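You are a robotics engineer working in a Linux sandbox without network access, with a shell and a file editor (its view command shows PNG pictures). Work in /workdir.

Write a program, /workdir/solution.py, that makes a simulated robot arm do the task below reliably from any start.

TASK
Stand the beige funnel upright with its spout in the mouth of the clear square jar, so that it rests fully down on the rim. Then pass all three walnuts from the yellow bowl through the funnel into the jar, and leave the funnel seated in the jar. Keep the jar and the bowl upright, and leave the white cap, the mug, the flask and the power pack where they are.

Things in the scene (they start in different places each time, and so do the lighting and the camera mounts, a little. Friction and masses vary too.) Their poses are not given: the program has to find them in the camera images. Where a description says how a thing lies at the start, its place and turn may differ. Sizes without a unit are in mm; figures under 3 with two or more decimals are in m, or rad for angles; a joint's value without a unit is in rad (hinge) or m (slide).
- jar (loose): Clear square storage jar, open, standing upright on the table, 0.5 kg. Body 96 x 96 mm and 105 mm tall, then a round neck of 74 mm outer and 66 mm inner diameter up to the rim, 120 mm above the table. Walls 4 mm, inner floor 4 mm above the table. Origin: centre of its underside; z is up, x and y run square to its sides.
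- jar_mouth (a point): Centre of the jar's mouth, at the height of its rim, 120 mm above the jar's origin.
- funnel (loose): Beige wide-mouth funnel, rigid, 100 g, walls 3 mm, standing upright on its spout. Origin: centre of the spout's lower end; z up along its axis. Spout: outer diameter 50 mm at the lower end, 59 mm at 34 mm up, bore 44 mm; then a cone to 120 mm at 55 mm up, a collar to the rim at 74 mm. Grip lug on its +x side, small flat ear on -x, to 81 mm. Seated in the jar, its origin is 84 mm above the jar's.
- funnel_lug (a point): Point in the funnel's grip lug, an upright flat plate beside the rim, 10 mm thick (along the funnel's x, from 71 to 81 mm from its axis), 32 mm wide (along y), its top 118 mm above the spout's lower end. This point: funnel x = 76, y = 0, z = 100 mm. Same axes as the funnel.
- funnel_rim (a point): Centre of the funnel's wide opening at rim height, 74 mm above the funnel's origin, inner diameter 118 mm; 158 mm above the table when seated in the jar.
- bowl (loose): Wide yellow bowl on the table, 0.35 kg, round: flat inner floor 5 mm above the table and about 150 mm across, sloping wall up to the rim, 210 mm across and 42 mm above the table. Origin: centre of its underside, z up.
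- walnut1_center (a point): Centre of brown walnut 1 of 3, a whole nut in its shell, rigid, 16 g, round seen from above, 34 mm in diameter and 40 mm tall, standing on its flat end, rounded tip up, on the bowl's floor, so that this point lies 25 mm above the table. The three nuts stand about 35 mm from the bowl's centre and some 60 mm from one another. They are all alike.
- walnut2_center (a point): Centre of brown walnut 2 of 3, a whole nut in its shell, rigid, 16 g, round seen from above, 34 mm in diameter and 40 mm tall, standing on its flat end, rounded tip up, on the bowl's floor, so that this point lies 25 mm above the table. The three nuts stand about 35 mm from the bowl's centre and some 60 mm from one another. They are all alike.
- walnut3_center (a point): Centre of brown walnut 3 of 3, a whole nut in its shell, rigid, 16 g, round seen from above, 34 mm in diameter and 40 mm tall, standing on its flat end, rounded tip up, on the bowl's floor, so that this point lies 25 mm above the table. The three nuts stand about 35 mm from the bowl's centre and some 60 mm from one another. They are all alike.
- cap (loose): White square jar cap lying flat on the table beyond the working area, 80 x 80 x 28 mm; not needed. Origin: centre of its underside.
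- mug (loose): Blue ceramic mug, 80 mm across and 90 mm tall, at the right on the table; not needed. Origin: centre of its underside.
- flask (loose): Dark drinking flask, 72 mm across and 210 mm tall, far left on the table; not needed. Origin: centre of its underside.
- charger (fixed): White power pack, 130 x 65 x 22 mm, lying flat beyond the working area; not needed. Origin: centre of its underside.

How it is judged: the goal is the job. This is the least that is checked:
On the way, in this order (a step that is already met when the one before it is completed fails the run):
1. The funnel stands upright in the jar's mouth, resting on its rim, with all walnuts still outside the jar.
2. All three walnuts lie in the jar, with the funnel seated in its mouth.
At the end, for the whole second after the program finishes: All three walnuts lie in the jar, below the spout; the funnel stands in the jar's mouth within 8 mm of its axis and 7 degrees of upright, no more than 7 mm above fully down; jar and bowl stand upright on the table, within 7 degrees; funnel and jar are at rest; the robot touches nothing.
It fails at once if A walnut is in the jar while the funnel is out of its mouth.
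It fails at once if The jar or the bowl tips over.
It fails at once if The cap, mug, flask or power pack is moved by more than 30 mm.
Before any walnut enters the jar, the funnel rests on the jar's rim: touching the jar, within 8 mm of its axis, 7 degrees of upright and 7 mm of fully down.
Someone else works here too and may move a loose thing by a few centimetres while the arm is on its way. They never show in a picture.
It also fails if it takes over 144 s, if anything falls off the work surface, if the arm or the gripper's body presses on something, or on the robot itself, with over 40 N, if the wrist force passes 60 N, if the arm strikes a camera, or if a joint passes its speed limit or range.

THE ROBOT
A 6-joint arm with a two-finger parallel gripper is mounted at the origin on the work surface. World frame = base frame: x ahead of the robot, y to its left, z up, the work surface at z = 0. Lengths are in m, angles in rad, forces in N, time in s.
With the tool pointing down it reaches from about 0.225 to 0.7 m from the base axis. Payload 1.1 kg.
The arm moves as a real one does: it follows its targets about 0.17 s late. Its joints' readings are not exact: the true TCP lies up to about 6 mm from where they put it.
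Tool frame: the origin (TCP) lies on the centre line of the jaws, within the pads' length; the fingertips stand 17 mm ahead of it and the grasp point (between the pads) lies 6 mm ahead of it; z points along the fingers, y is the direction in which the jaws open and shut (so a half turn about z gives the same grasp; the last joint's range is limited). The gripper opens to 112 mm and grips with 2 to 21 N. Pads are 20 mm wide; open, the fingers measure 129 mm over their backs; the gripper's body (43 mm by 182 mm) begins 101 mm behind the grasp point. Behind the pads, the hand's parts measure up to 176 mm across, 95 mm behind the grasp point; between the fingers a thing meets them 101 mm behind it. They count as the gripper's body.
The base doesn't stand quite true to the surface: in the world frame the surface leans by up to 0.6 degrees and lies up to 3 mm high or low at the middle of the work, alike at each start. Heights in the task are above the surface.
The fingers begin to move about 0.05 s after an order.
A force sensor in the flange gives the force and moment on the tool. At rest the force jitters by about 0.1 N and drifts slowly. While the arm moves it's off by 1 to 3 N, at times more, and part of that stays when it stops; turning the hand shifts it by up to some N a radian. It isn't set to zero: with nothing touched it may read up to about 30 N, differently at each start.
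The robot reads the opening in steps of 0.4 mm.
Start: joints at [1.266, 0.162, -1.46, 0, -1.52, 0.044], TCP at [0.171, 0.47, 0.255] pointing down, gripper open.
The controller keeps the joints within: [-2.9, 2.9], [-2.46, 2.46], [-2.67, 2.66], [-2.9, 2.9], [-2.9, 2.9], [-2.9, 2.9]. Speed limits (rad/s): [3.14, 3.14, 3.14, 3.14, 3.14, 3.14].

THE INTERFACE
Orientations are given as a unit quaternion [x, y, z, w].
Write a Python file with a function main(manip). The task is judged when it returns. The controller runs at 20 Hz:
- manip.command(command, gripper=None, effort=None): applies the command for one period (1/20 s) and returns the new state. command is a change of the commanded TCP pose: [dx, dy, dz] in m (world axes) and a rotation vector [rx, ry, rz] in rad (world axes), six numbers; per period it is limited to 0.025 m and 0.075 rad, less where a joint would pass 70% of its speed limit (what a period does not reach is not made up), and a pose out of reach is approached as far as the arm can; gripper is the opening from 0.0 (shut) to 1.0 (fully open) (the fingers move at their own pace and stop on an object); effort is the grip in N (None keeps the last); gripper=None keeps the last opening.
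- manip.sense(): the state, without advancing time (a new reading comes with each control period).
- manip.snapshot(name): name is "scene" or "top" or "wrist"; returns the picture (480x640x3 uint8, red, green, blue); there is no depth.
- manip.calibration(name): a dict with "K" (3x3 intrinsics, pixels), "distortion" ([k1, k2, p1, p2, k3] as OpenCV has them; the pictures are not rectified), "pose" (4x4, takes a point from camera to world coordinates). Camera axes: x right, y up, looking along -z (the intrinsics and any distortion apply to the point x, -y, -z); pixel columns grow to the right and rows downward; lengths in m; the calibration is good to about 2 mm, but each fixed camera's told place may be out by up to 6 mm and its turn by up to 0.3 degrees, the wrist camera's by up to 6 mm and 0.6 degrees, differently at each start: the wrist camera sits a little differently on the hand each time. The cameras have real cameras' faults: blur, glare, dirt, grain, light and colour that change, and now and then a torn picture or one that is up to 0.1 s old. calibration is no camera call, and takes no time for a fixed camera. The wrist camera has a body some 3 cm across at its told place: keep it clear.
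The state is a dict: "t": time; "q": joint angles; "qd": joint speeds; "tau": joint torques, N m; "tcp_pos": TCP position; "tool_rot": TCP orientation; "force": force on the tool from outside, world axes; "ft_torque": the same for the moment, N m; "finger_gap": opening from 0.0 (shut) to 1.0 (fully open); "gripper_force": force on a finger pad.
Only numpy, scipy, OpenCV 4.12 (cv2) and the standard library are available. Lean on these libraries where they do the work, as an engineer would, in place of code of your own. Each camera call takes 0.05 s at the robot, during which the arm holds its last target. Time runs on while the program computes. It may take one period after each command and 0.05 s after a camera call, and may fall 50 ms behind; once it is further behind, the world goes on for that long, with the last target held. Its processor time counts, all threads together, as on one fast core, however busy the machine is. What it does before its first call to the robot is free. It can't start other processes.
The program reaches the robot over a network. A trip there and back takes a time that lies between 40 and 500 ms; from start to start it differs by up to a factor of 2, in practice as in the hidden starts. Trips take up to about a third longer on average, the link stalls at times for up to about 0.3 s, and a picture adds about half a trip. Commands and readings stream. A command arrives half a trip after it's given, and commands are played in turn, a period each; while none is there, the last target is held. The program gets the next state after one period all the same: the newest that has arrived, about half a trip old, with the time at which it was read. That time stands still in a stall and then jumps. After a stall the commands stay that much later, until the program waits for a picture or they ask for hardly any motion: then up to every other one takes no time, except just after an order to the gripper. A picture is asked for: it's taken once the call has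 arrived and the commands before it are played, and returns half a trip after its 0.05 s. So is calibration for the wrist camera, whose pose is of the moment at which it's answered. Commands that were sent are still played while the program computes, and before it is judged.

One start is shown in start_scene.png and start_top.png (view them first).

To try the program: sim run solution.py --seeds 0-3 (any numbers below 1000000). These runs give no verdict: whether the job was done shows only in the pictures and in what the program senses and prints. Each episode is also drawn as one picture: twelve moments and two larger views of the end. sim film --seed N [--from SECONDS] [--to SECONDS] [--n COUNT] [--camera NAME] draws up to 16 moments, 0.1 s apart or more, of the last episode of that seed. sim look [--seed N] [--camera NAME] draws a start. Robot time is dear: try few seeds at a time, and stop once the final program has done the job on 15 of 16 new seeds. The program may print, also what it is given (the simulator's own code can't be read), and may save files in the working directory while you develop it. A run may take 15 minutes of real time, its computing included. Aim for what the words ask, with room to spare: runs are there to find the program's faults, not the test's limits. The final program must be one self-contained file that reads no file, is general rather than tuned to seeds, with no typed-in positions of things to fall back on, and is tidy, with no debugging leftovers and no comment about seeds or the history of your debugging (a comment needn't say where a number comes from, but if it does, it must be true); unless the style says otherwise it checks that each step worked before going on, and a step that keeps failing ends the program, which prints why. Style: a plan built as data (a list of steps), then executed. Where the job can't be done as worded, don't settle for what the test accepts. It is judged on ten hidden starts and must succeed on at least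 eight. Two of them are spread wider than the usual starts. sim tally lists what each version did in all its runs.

View /workdir/start_scene.png

View /workdir/start_top.png

```bash
cd /workdir; ls -la; sim --help; sim run --help; sim look --help; sim film --help; nproc; python3 -V
```

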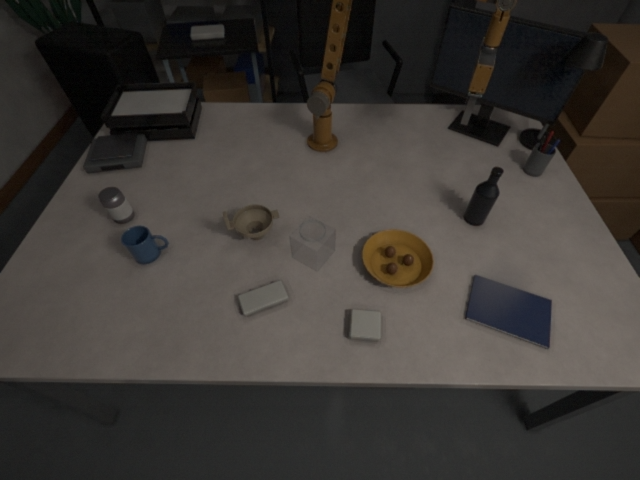

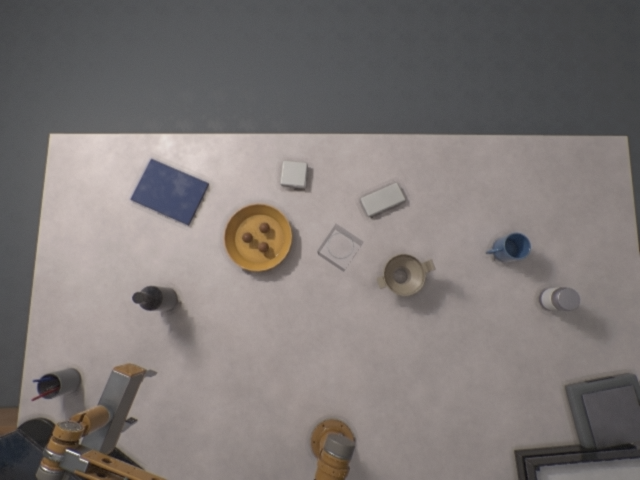

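```text
total 616
drwxr-xr-x  3 agent agent   4096 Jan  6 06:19 .
drwxr-xr-x 23 root  root    4096 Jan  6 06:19 ..
drwxr-xr-x  2 agent agent   4096 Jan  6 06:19 pics
-rw-r--r--  1 agent agent 306115 Jan  1  1970 start_scene.png
-rw-r--r--  1 agent agent 307766 Jan  1  1970 start_top.png
usage: sim [-h] {run,look,film,tally} ...

positional arguments:
  {run,look,film,tally}

options:
  -h, --help            show this help message and exit
usage: sim run [-h] [--seeds SEEDS] [--film] program

positional arguments:
  program

options:
  -h, --help     show this help message and exit
  --seeds SEEDS
  --film
usage: sim look [-h] [--seed SEED] [--camera CAMERA]

options:
  -h, --help       show this help message and exit
  --seed SEED
  --camera CAMERA
usage: sim film [-h] [--seed SEED] [--from START] [--to STOP] [--n N]
                [--camera CAMERA]

options:
  -h, --help       show this help message and exit
  --seed SEED
  --from START
  --to STOP
  --n N
  --camera CAMERA
4
Python 3.13.15
```

```bash
cd /workdir; ls pics; mkdir -p d; cat > probe.py <<'E'
import numpy as np, cv2, pickle, time
def main(m):
    s=m.sense(); print(s)
    out={}
    for n in ("top","scene","wrist"):
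        c=m.calibration(n); im=m.snapshot(n); out[n]=(c,im); print(n,c, m.sense()['t'])
    out['s']=m.sense()
    pickle.dump(out,open('d/p_%d.pkl'%int(time.time()*1000),'wb'))
E
sim run probe.py --seeds 0; ls d pics; sim tally
```

```bash
cd /workdir; for s in 1 2 3 4 5 6; do sim look --seed $s --camera top; done; ls pics
```

```text
seed 0: ran (4.05 s)
  peaks (forces smoothed over 0.04 s; joint_speed as a share of its limit): {'wrist_N': 0.02, 'joint_speed': 0.0}
  printed:
    {'t': 0.0, 'q': array([ 1.26345252,  0.16150095, -1.46652105,  0.00287745, -1.51750915,
            0.04370795]), 'qd': array([-3.19836280e-04, -5.82994660e-04, -1.29453818e-03, -2.35296115e-04,
           -1.77277787e-05, -2.20769367e-04]), 'tau': array([  0.07774265, -11.80767519,   7.73061851,  -0.49417574,
            -0.13442754,   0.0254916 ]), 'tcp_pos': array([0.17080457, 0.46847814, 0.25246257]), 'tool_rot': array([ 8.19764250e-01,  5.72695935e-01, -2.43686580e-03,  5.68869130e-05]), 'force': array([ 2.66767287,  4.31809855, -7.18119733]), 'ft_torque': array([ 0.10552582, -0.15034099, -0.04978106]), 'gripper_force': 0.0, 'finger_gap': 1.0010752688172042}
    top {'K': array([[434.21,   0.  , 319.42],
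           [  0.  , 433.64, 237.98],
           [  0.  ,   0.  ,   1.  ]]), 'distortion': array([-0.05131,  0.06301, -0.00028,  0.00131, -0.0217 ]), 'pose': array([[-7.31156527e-03,  9.85972653e-01, -1.66746717e-01,
             3.93809851e-01],
           [-9.99973269e-01, -7.20261890e-03,  1.25810305e-03,
             2.55873576e-02],
           [ 3.94421498e-05,  1.66751459e-01,  9.85998960e-01,
             1.34204088e+00],
           [ 0.00000000e+00,  0.00000000e+00,  0.00000000e+00,
             1.00000000e+00]])} 0.5167
    scene {'K': array([[348.24,   0.  , 324.18],
           [  0.  , 348.24, 243.7 ],
           [  0.  ,   0.  ,   1.  ]]), 'distortion': array([0., 0., 0., 0., 0.]), 'pose': array([[-0.01377238, -0.80825059,  0.58867759,  1.17999315],
           [ 0.99987995, -0.01531298,  0.00236801,  0.04190912],
           [ 0.00710046,  0.58863953,  0.80836445,  0.89712675],
           [ 0.        ,  0.        ,  0.        ,  1.        ]])} 1.2333
    wrist {'K': array([[487.3,   0. , 311.8],
           [  0. , 487.3, 209.8],
           [  0. ,   0. ,   1. ]]), 'distortion': array([ 0.16, -0.22,  0.  ,  0.  ,  0.  ]), 'pose': array([[ 0.93886079,  0.33346647,  0.08567694,  0.19166338],
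           [-0.34428499,  0.91137373,  0.22553441,  0.53508503],
           [-0.00287555, -0.24124269,  0.97046056,  0.407929  ],
           [ 0.        ,  0.        ,  0.        ,  1.        ]])} 2.4833
1 run
d:
p_1799216417360.pkl

pics:
version 1, probe.py: 1 runs, on seeds 0; peak wrist force 0 N, highest fall 0 mm
The program as it stands hasn't run.
```

```text
picture: /workdir/pics/look_1.png
picture: /workdir/pics/look_2.png
picture: /workdir/pics/look_3.png
picture: /workdir/pics/look_4.png
picture: /workdir/pics/look_5.png
picture: /workdir/pics/look_6.png
look_1.png
look_2.png
look_3.png
look_4.png
look_5.png
look_6.png
```

```bash
cd /workdir; cat > mont.py <<'E'
import cv2,numpy as np,sys
ims=[cv2.resize(cv2.imread(f'pics/look_{i}.png')[130:370,160:500],None,fx=2,fy=2,interpolation=cv2.INTER_CUBIC) for i in range(1,7)]
cv2.imwrite('d/m.png',np.vstack([np.hstack(ims[i:i+2]) for i in (0,2,4)]))
import pickle,glob
o=pickle.load(open(glob.glob('d/p_*')[0],'rb'))
cv2.imwrite('d/w.png',o['wrist'][1][...,::-1])
E
python3 mont.py; python3 -c "import cv2;print(cv2.imread('pics/look_1.png').shape)"
```

View /workdir/d/m.png

View /workdir/d/w.png

```text
(480, 640, 3)
```

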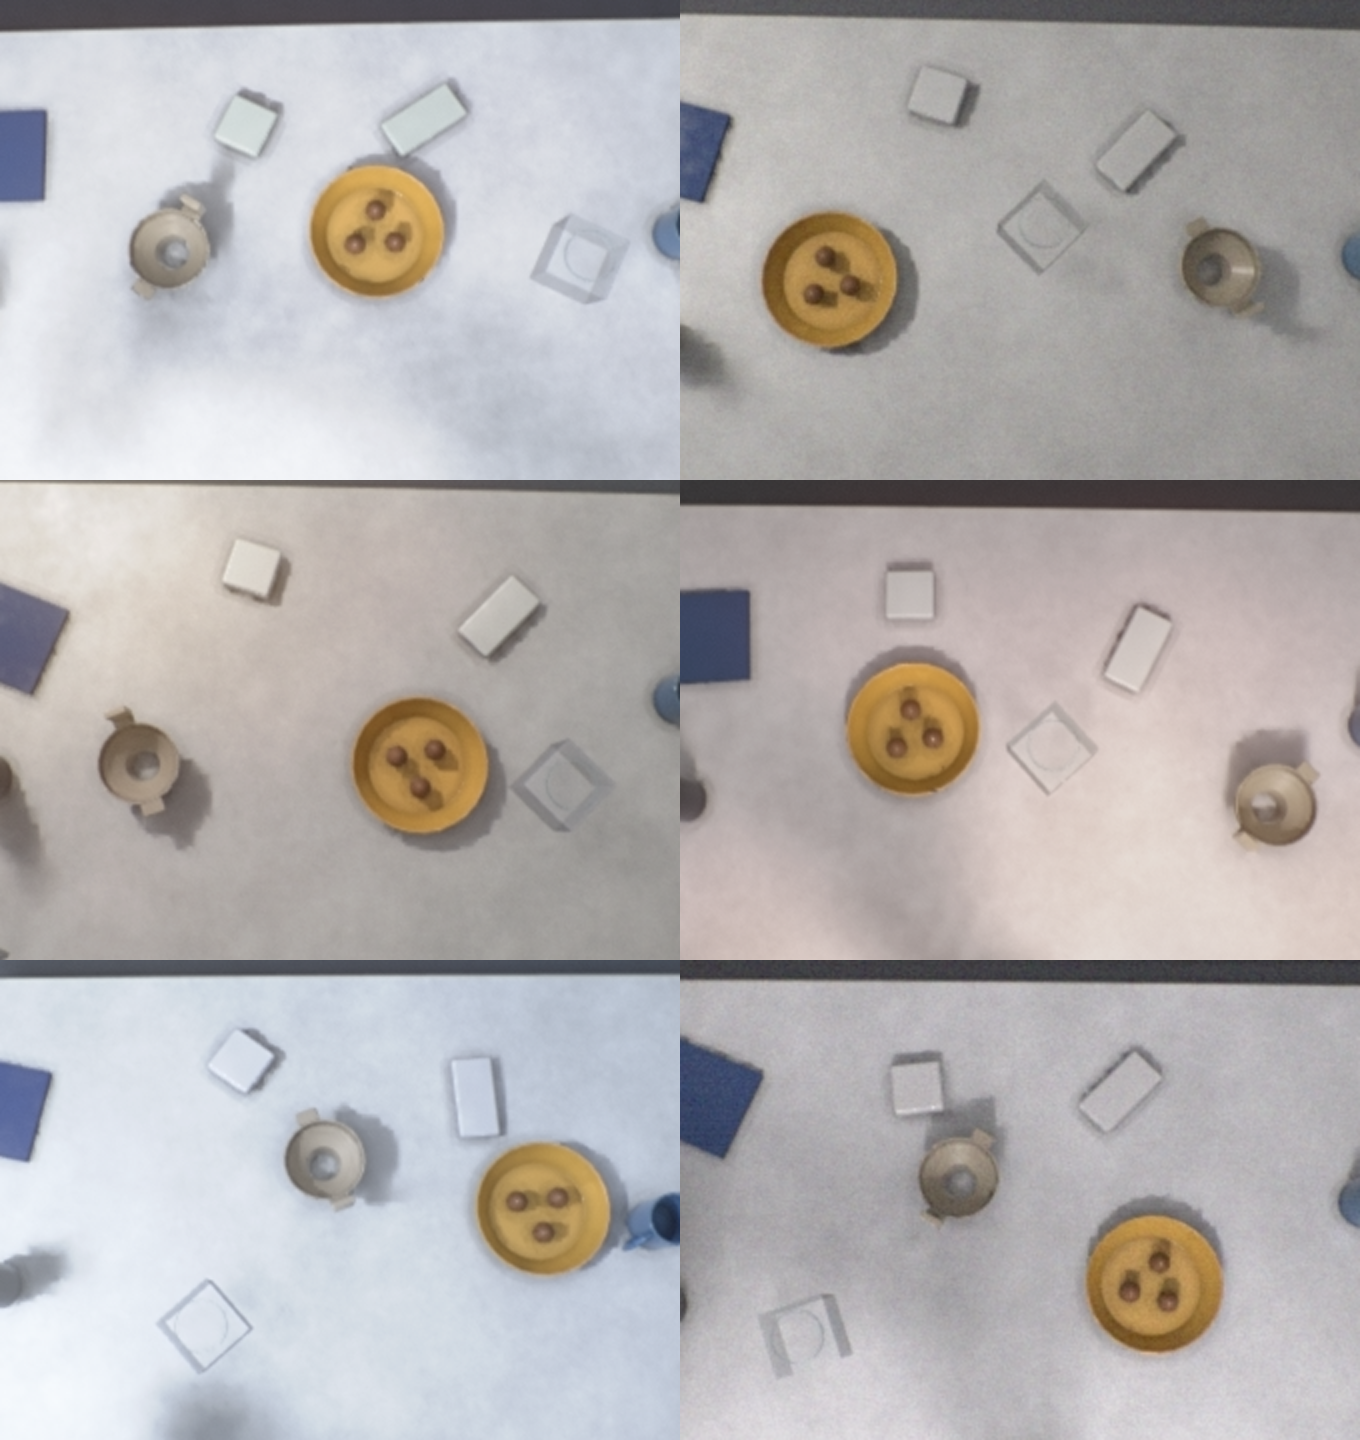

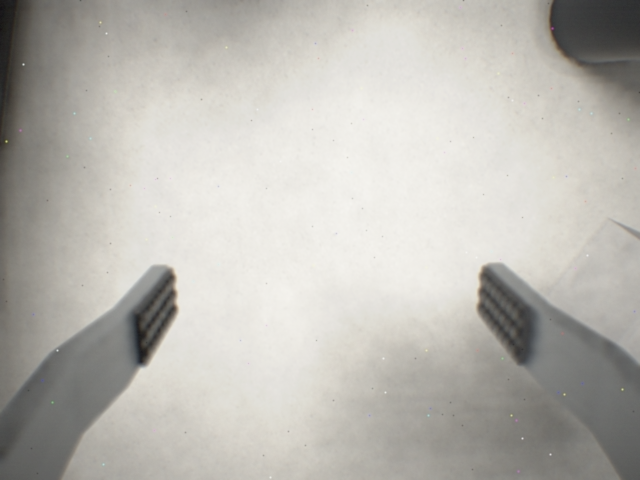

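```bash
cd /workdir; mkdir -p d/look; time (for s in $(seq 0 23); do for c in top scene; do sim look --seed $s --camera $c >/dev/null; cp pics/look_$s.png d/look/${c}_$s.png; done; done); cat > mont.py <<'E'
import cv2,numpy as np,sys
ims=[cv2.resize(cv2.imread(f'd/look/scene_{i}.png')[130:370,150:490],None,fx=2,fy=2,interpolation=cv2.INTER_CUBIC) for i in range(0,6)]
cv2.imwrite('d/m.png',np.vstack([np.hstack(ims[i:i+2]) for i in (0,2,4)]))
ims=[cv2.imread(f'd/look/top_{i}.png')[130:430,130:530] for i in range(0,24)]
cv2.imwrite('d/m2.png',np.vstack([np.hstack(ims[i:i+4]) for i in range(0,24,4)]))
E
python3 mont.py
```

View /workdir/d/m.png

View /workdir/d/m2.png

```text
cp: cannot stat 'pics/look_0.png': No such file or directory
cp: cannot stat 'pics/look_0.png': No such file or directory

real	1m33.314s
user	0m1.852s
sys	0m0.621s
[ WARN:0@0.019] global loadsave.cpp:275 findDecoder imread_('d/look/scene_0.png'): can't open/read file: check file path/integrity
Traceback (most recent call last):
  File "/workdir/mont.py", line 2, in <module>
    ims=[cv2.resize(cv2.imread(f'd/look/scene_{i}.png')[130:370,150:490],None,fx=2,fy=2,interpolation=cv2.INTER_CUBIC) for i in range(0,6)]
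                    ~~~~~~~~~~~~~~~~~~~~~~~~~~~~~~~~~~~^^^^^^^^^^^^^^^^^
TypeError: 'NoneType' object is not subscriptable
```

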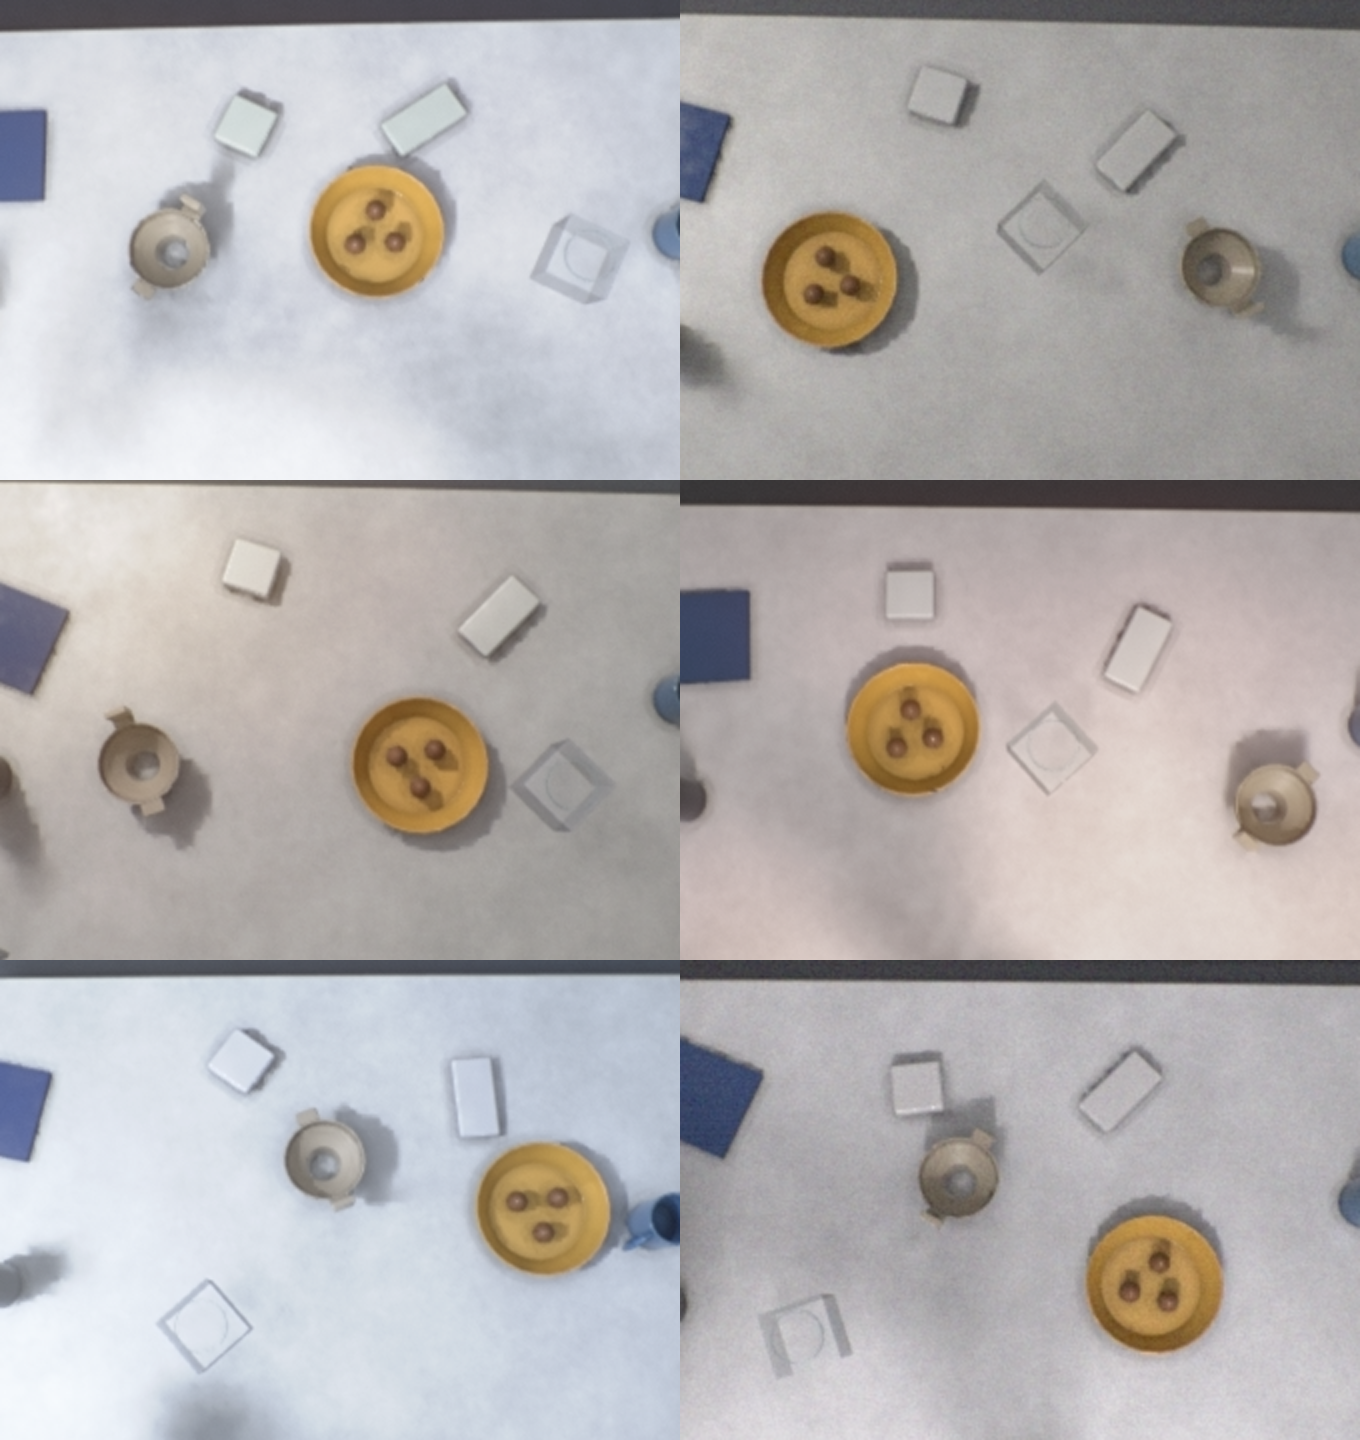

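```text
The path /workdir/d/m2.png does not exist. Please provide a valid path.
```

```bash
cd /workdir; sim look --seed 0 --camera top; sed -i 's/range(0,6)/range(1,7)/; s/for i in range(0,24)\]/for i in list(range(1,24))+[1]]/' mont.py; python3 mont.py
```

View /workdir/d/m.png

View /workdir/d/m2.png

```text
picture: /workdir/pics/look_55.png
```

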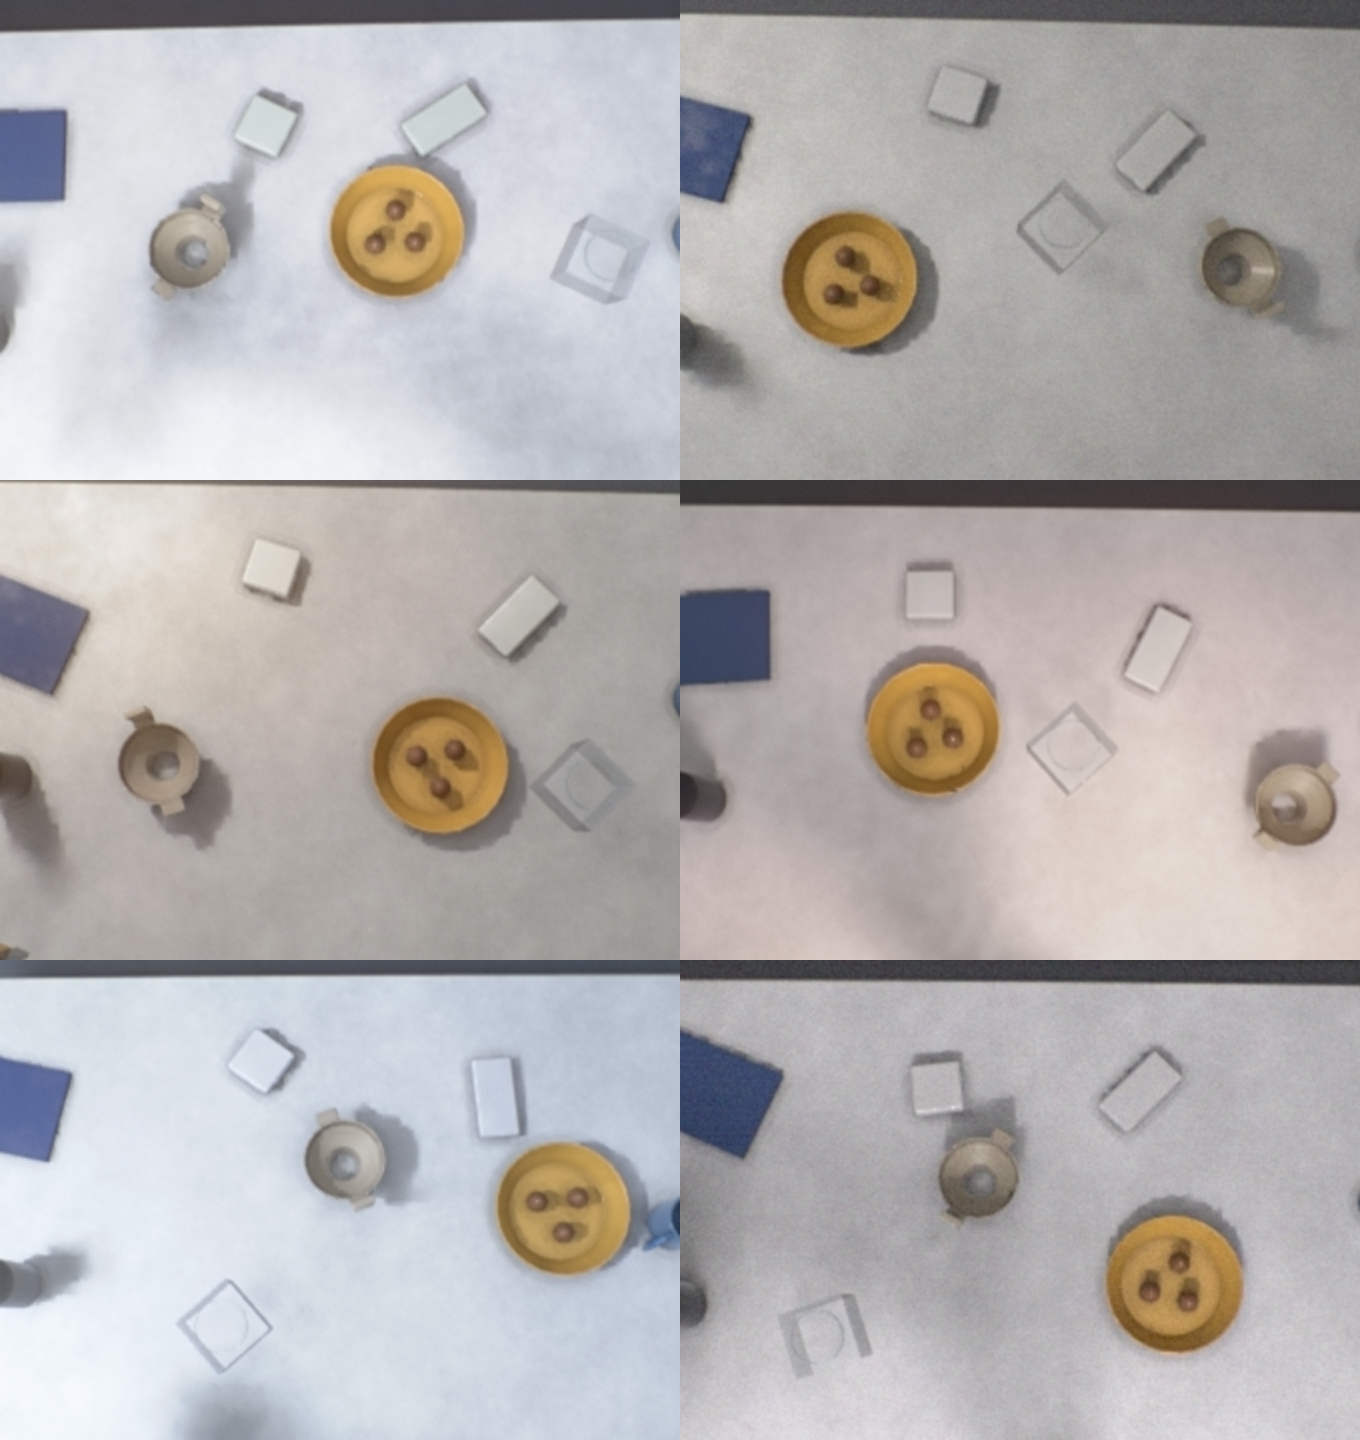

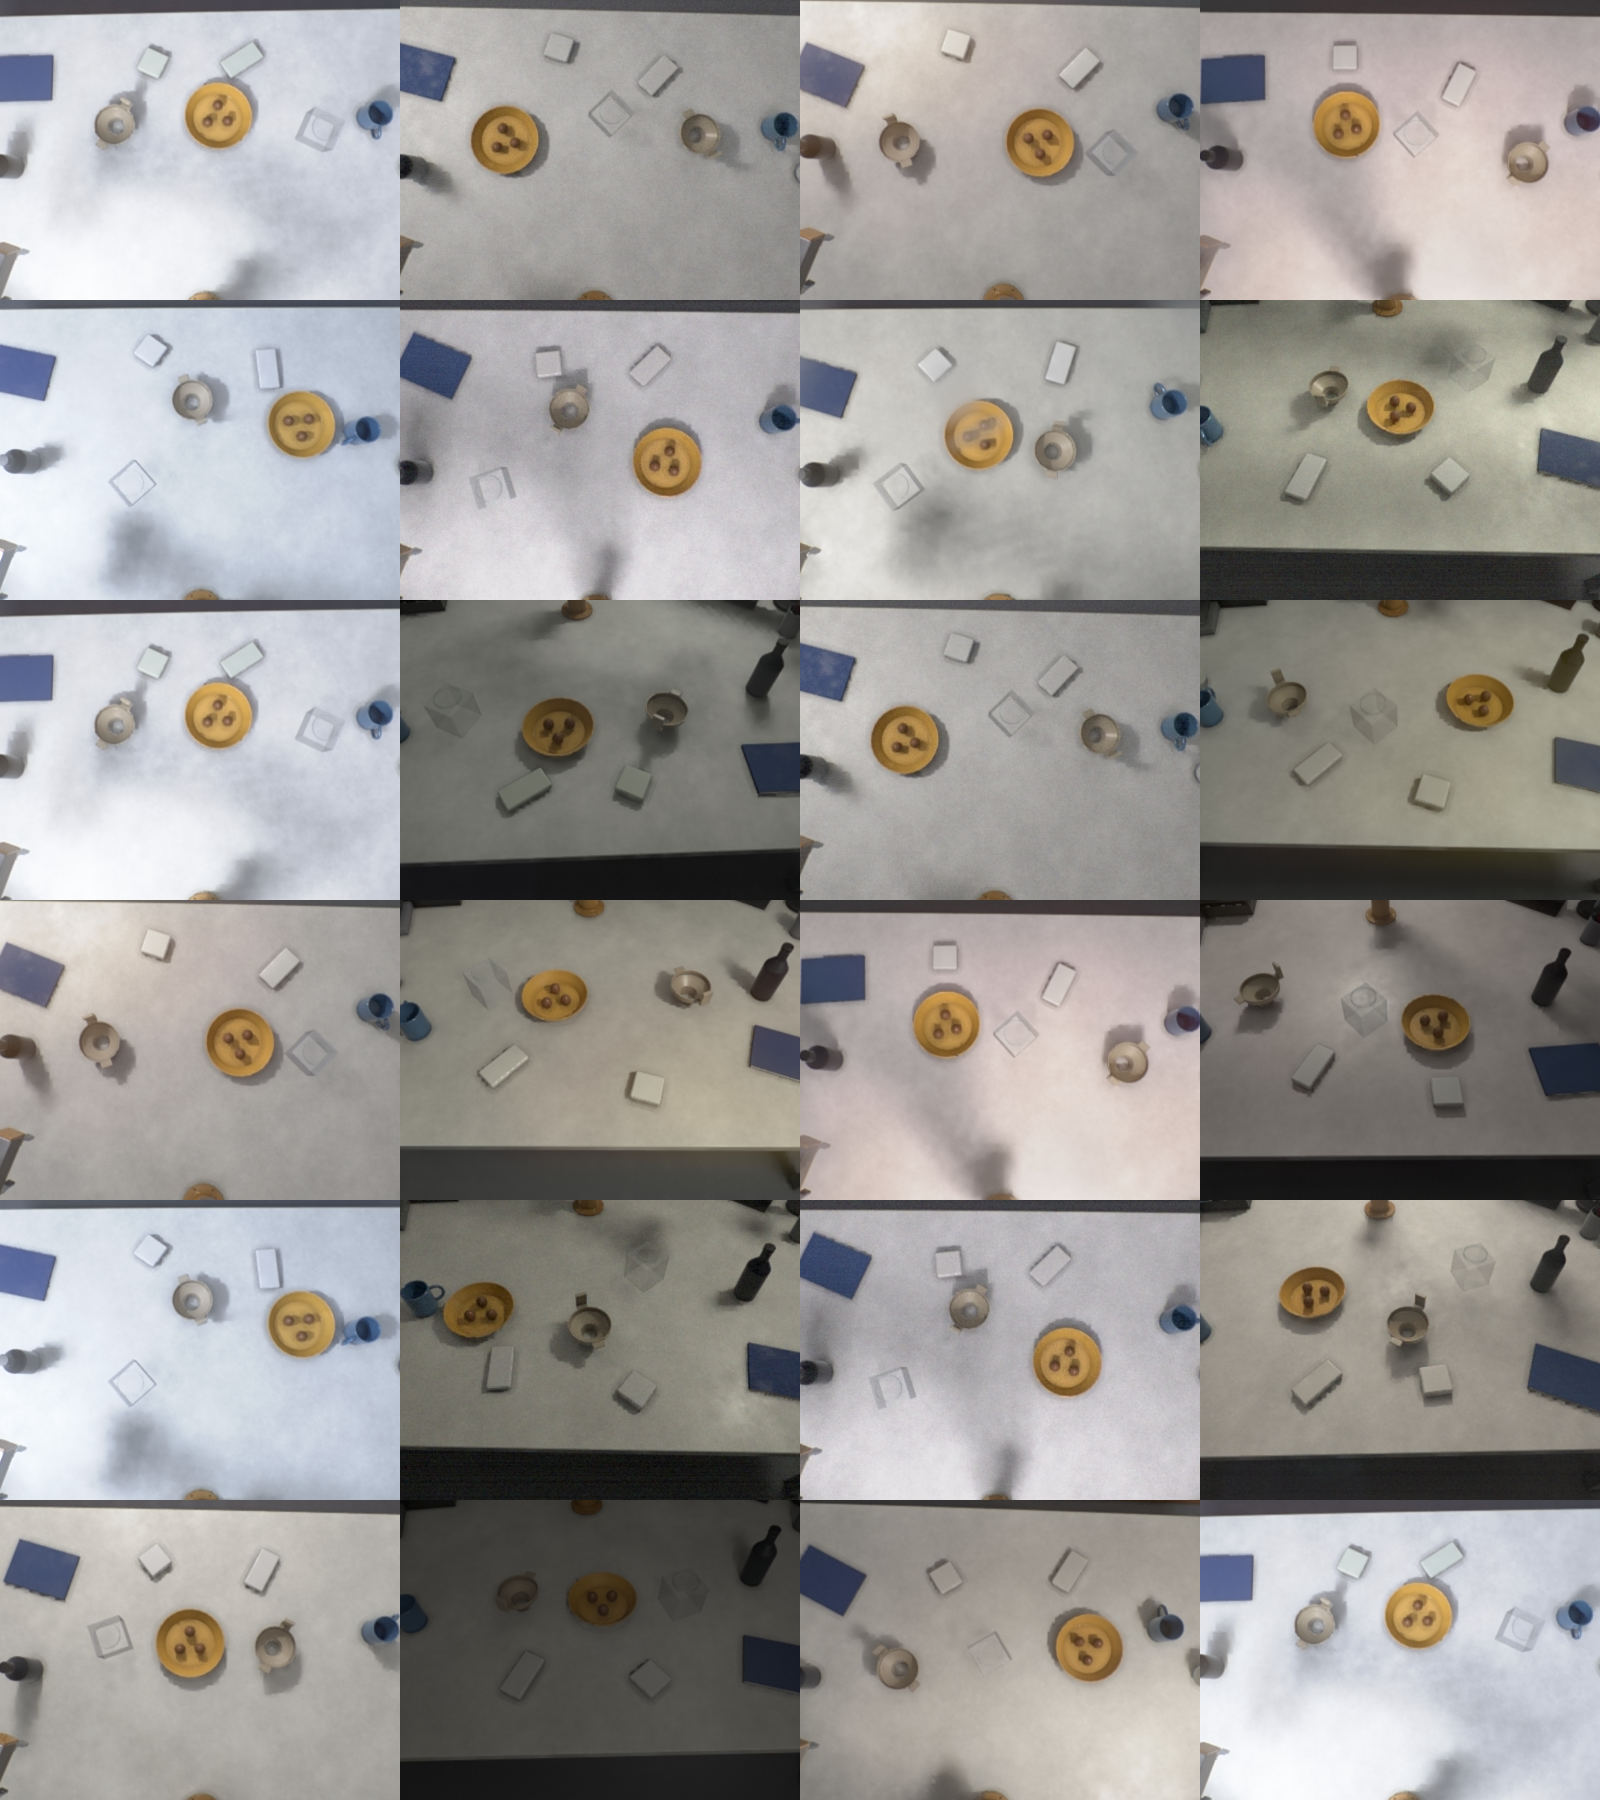

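```bash
cd /workdir; for s in $(seq 0 23); do cp pics/look_$((7+2*s)).png d/look/top_$s.png; cp pics/look_$((8+2*s)).png d/look/scene_$s.png; done; cat > mont.py <<'E'
import cv2,numpy as np,sys
ims=[cv2.imread(f'd/look/top_{i}.png')[130:400,130:530] for i in range(8,24)]
cv2.imwrite('d/m2.png',np.vstack([np.hstack(ims[i:i+4]) for i in range(0,16,4)]))
E
python3 mont.py
```

View /workdir/d/m2.png

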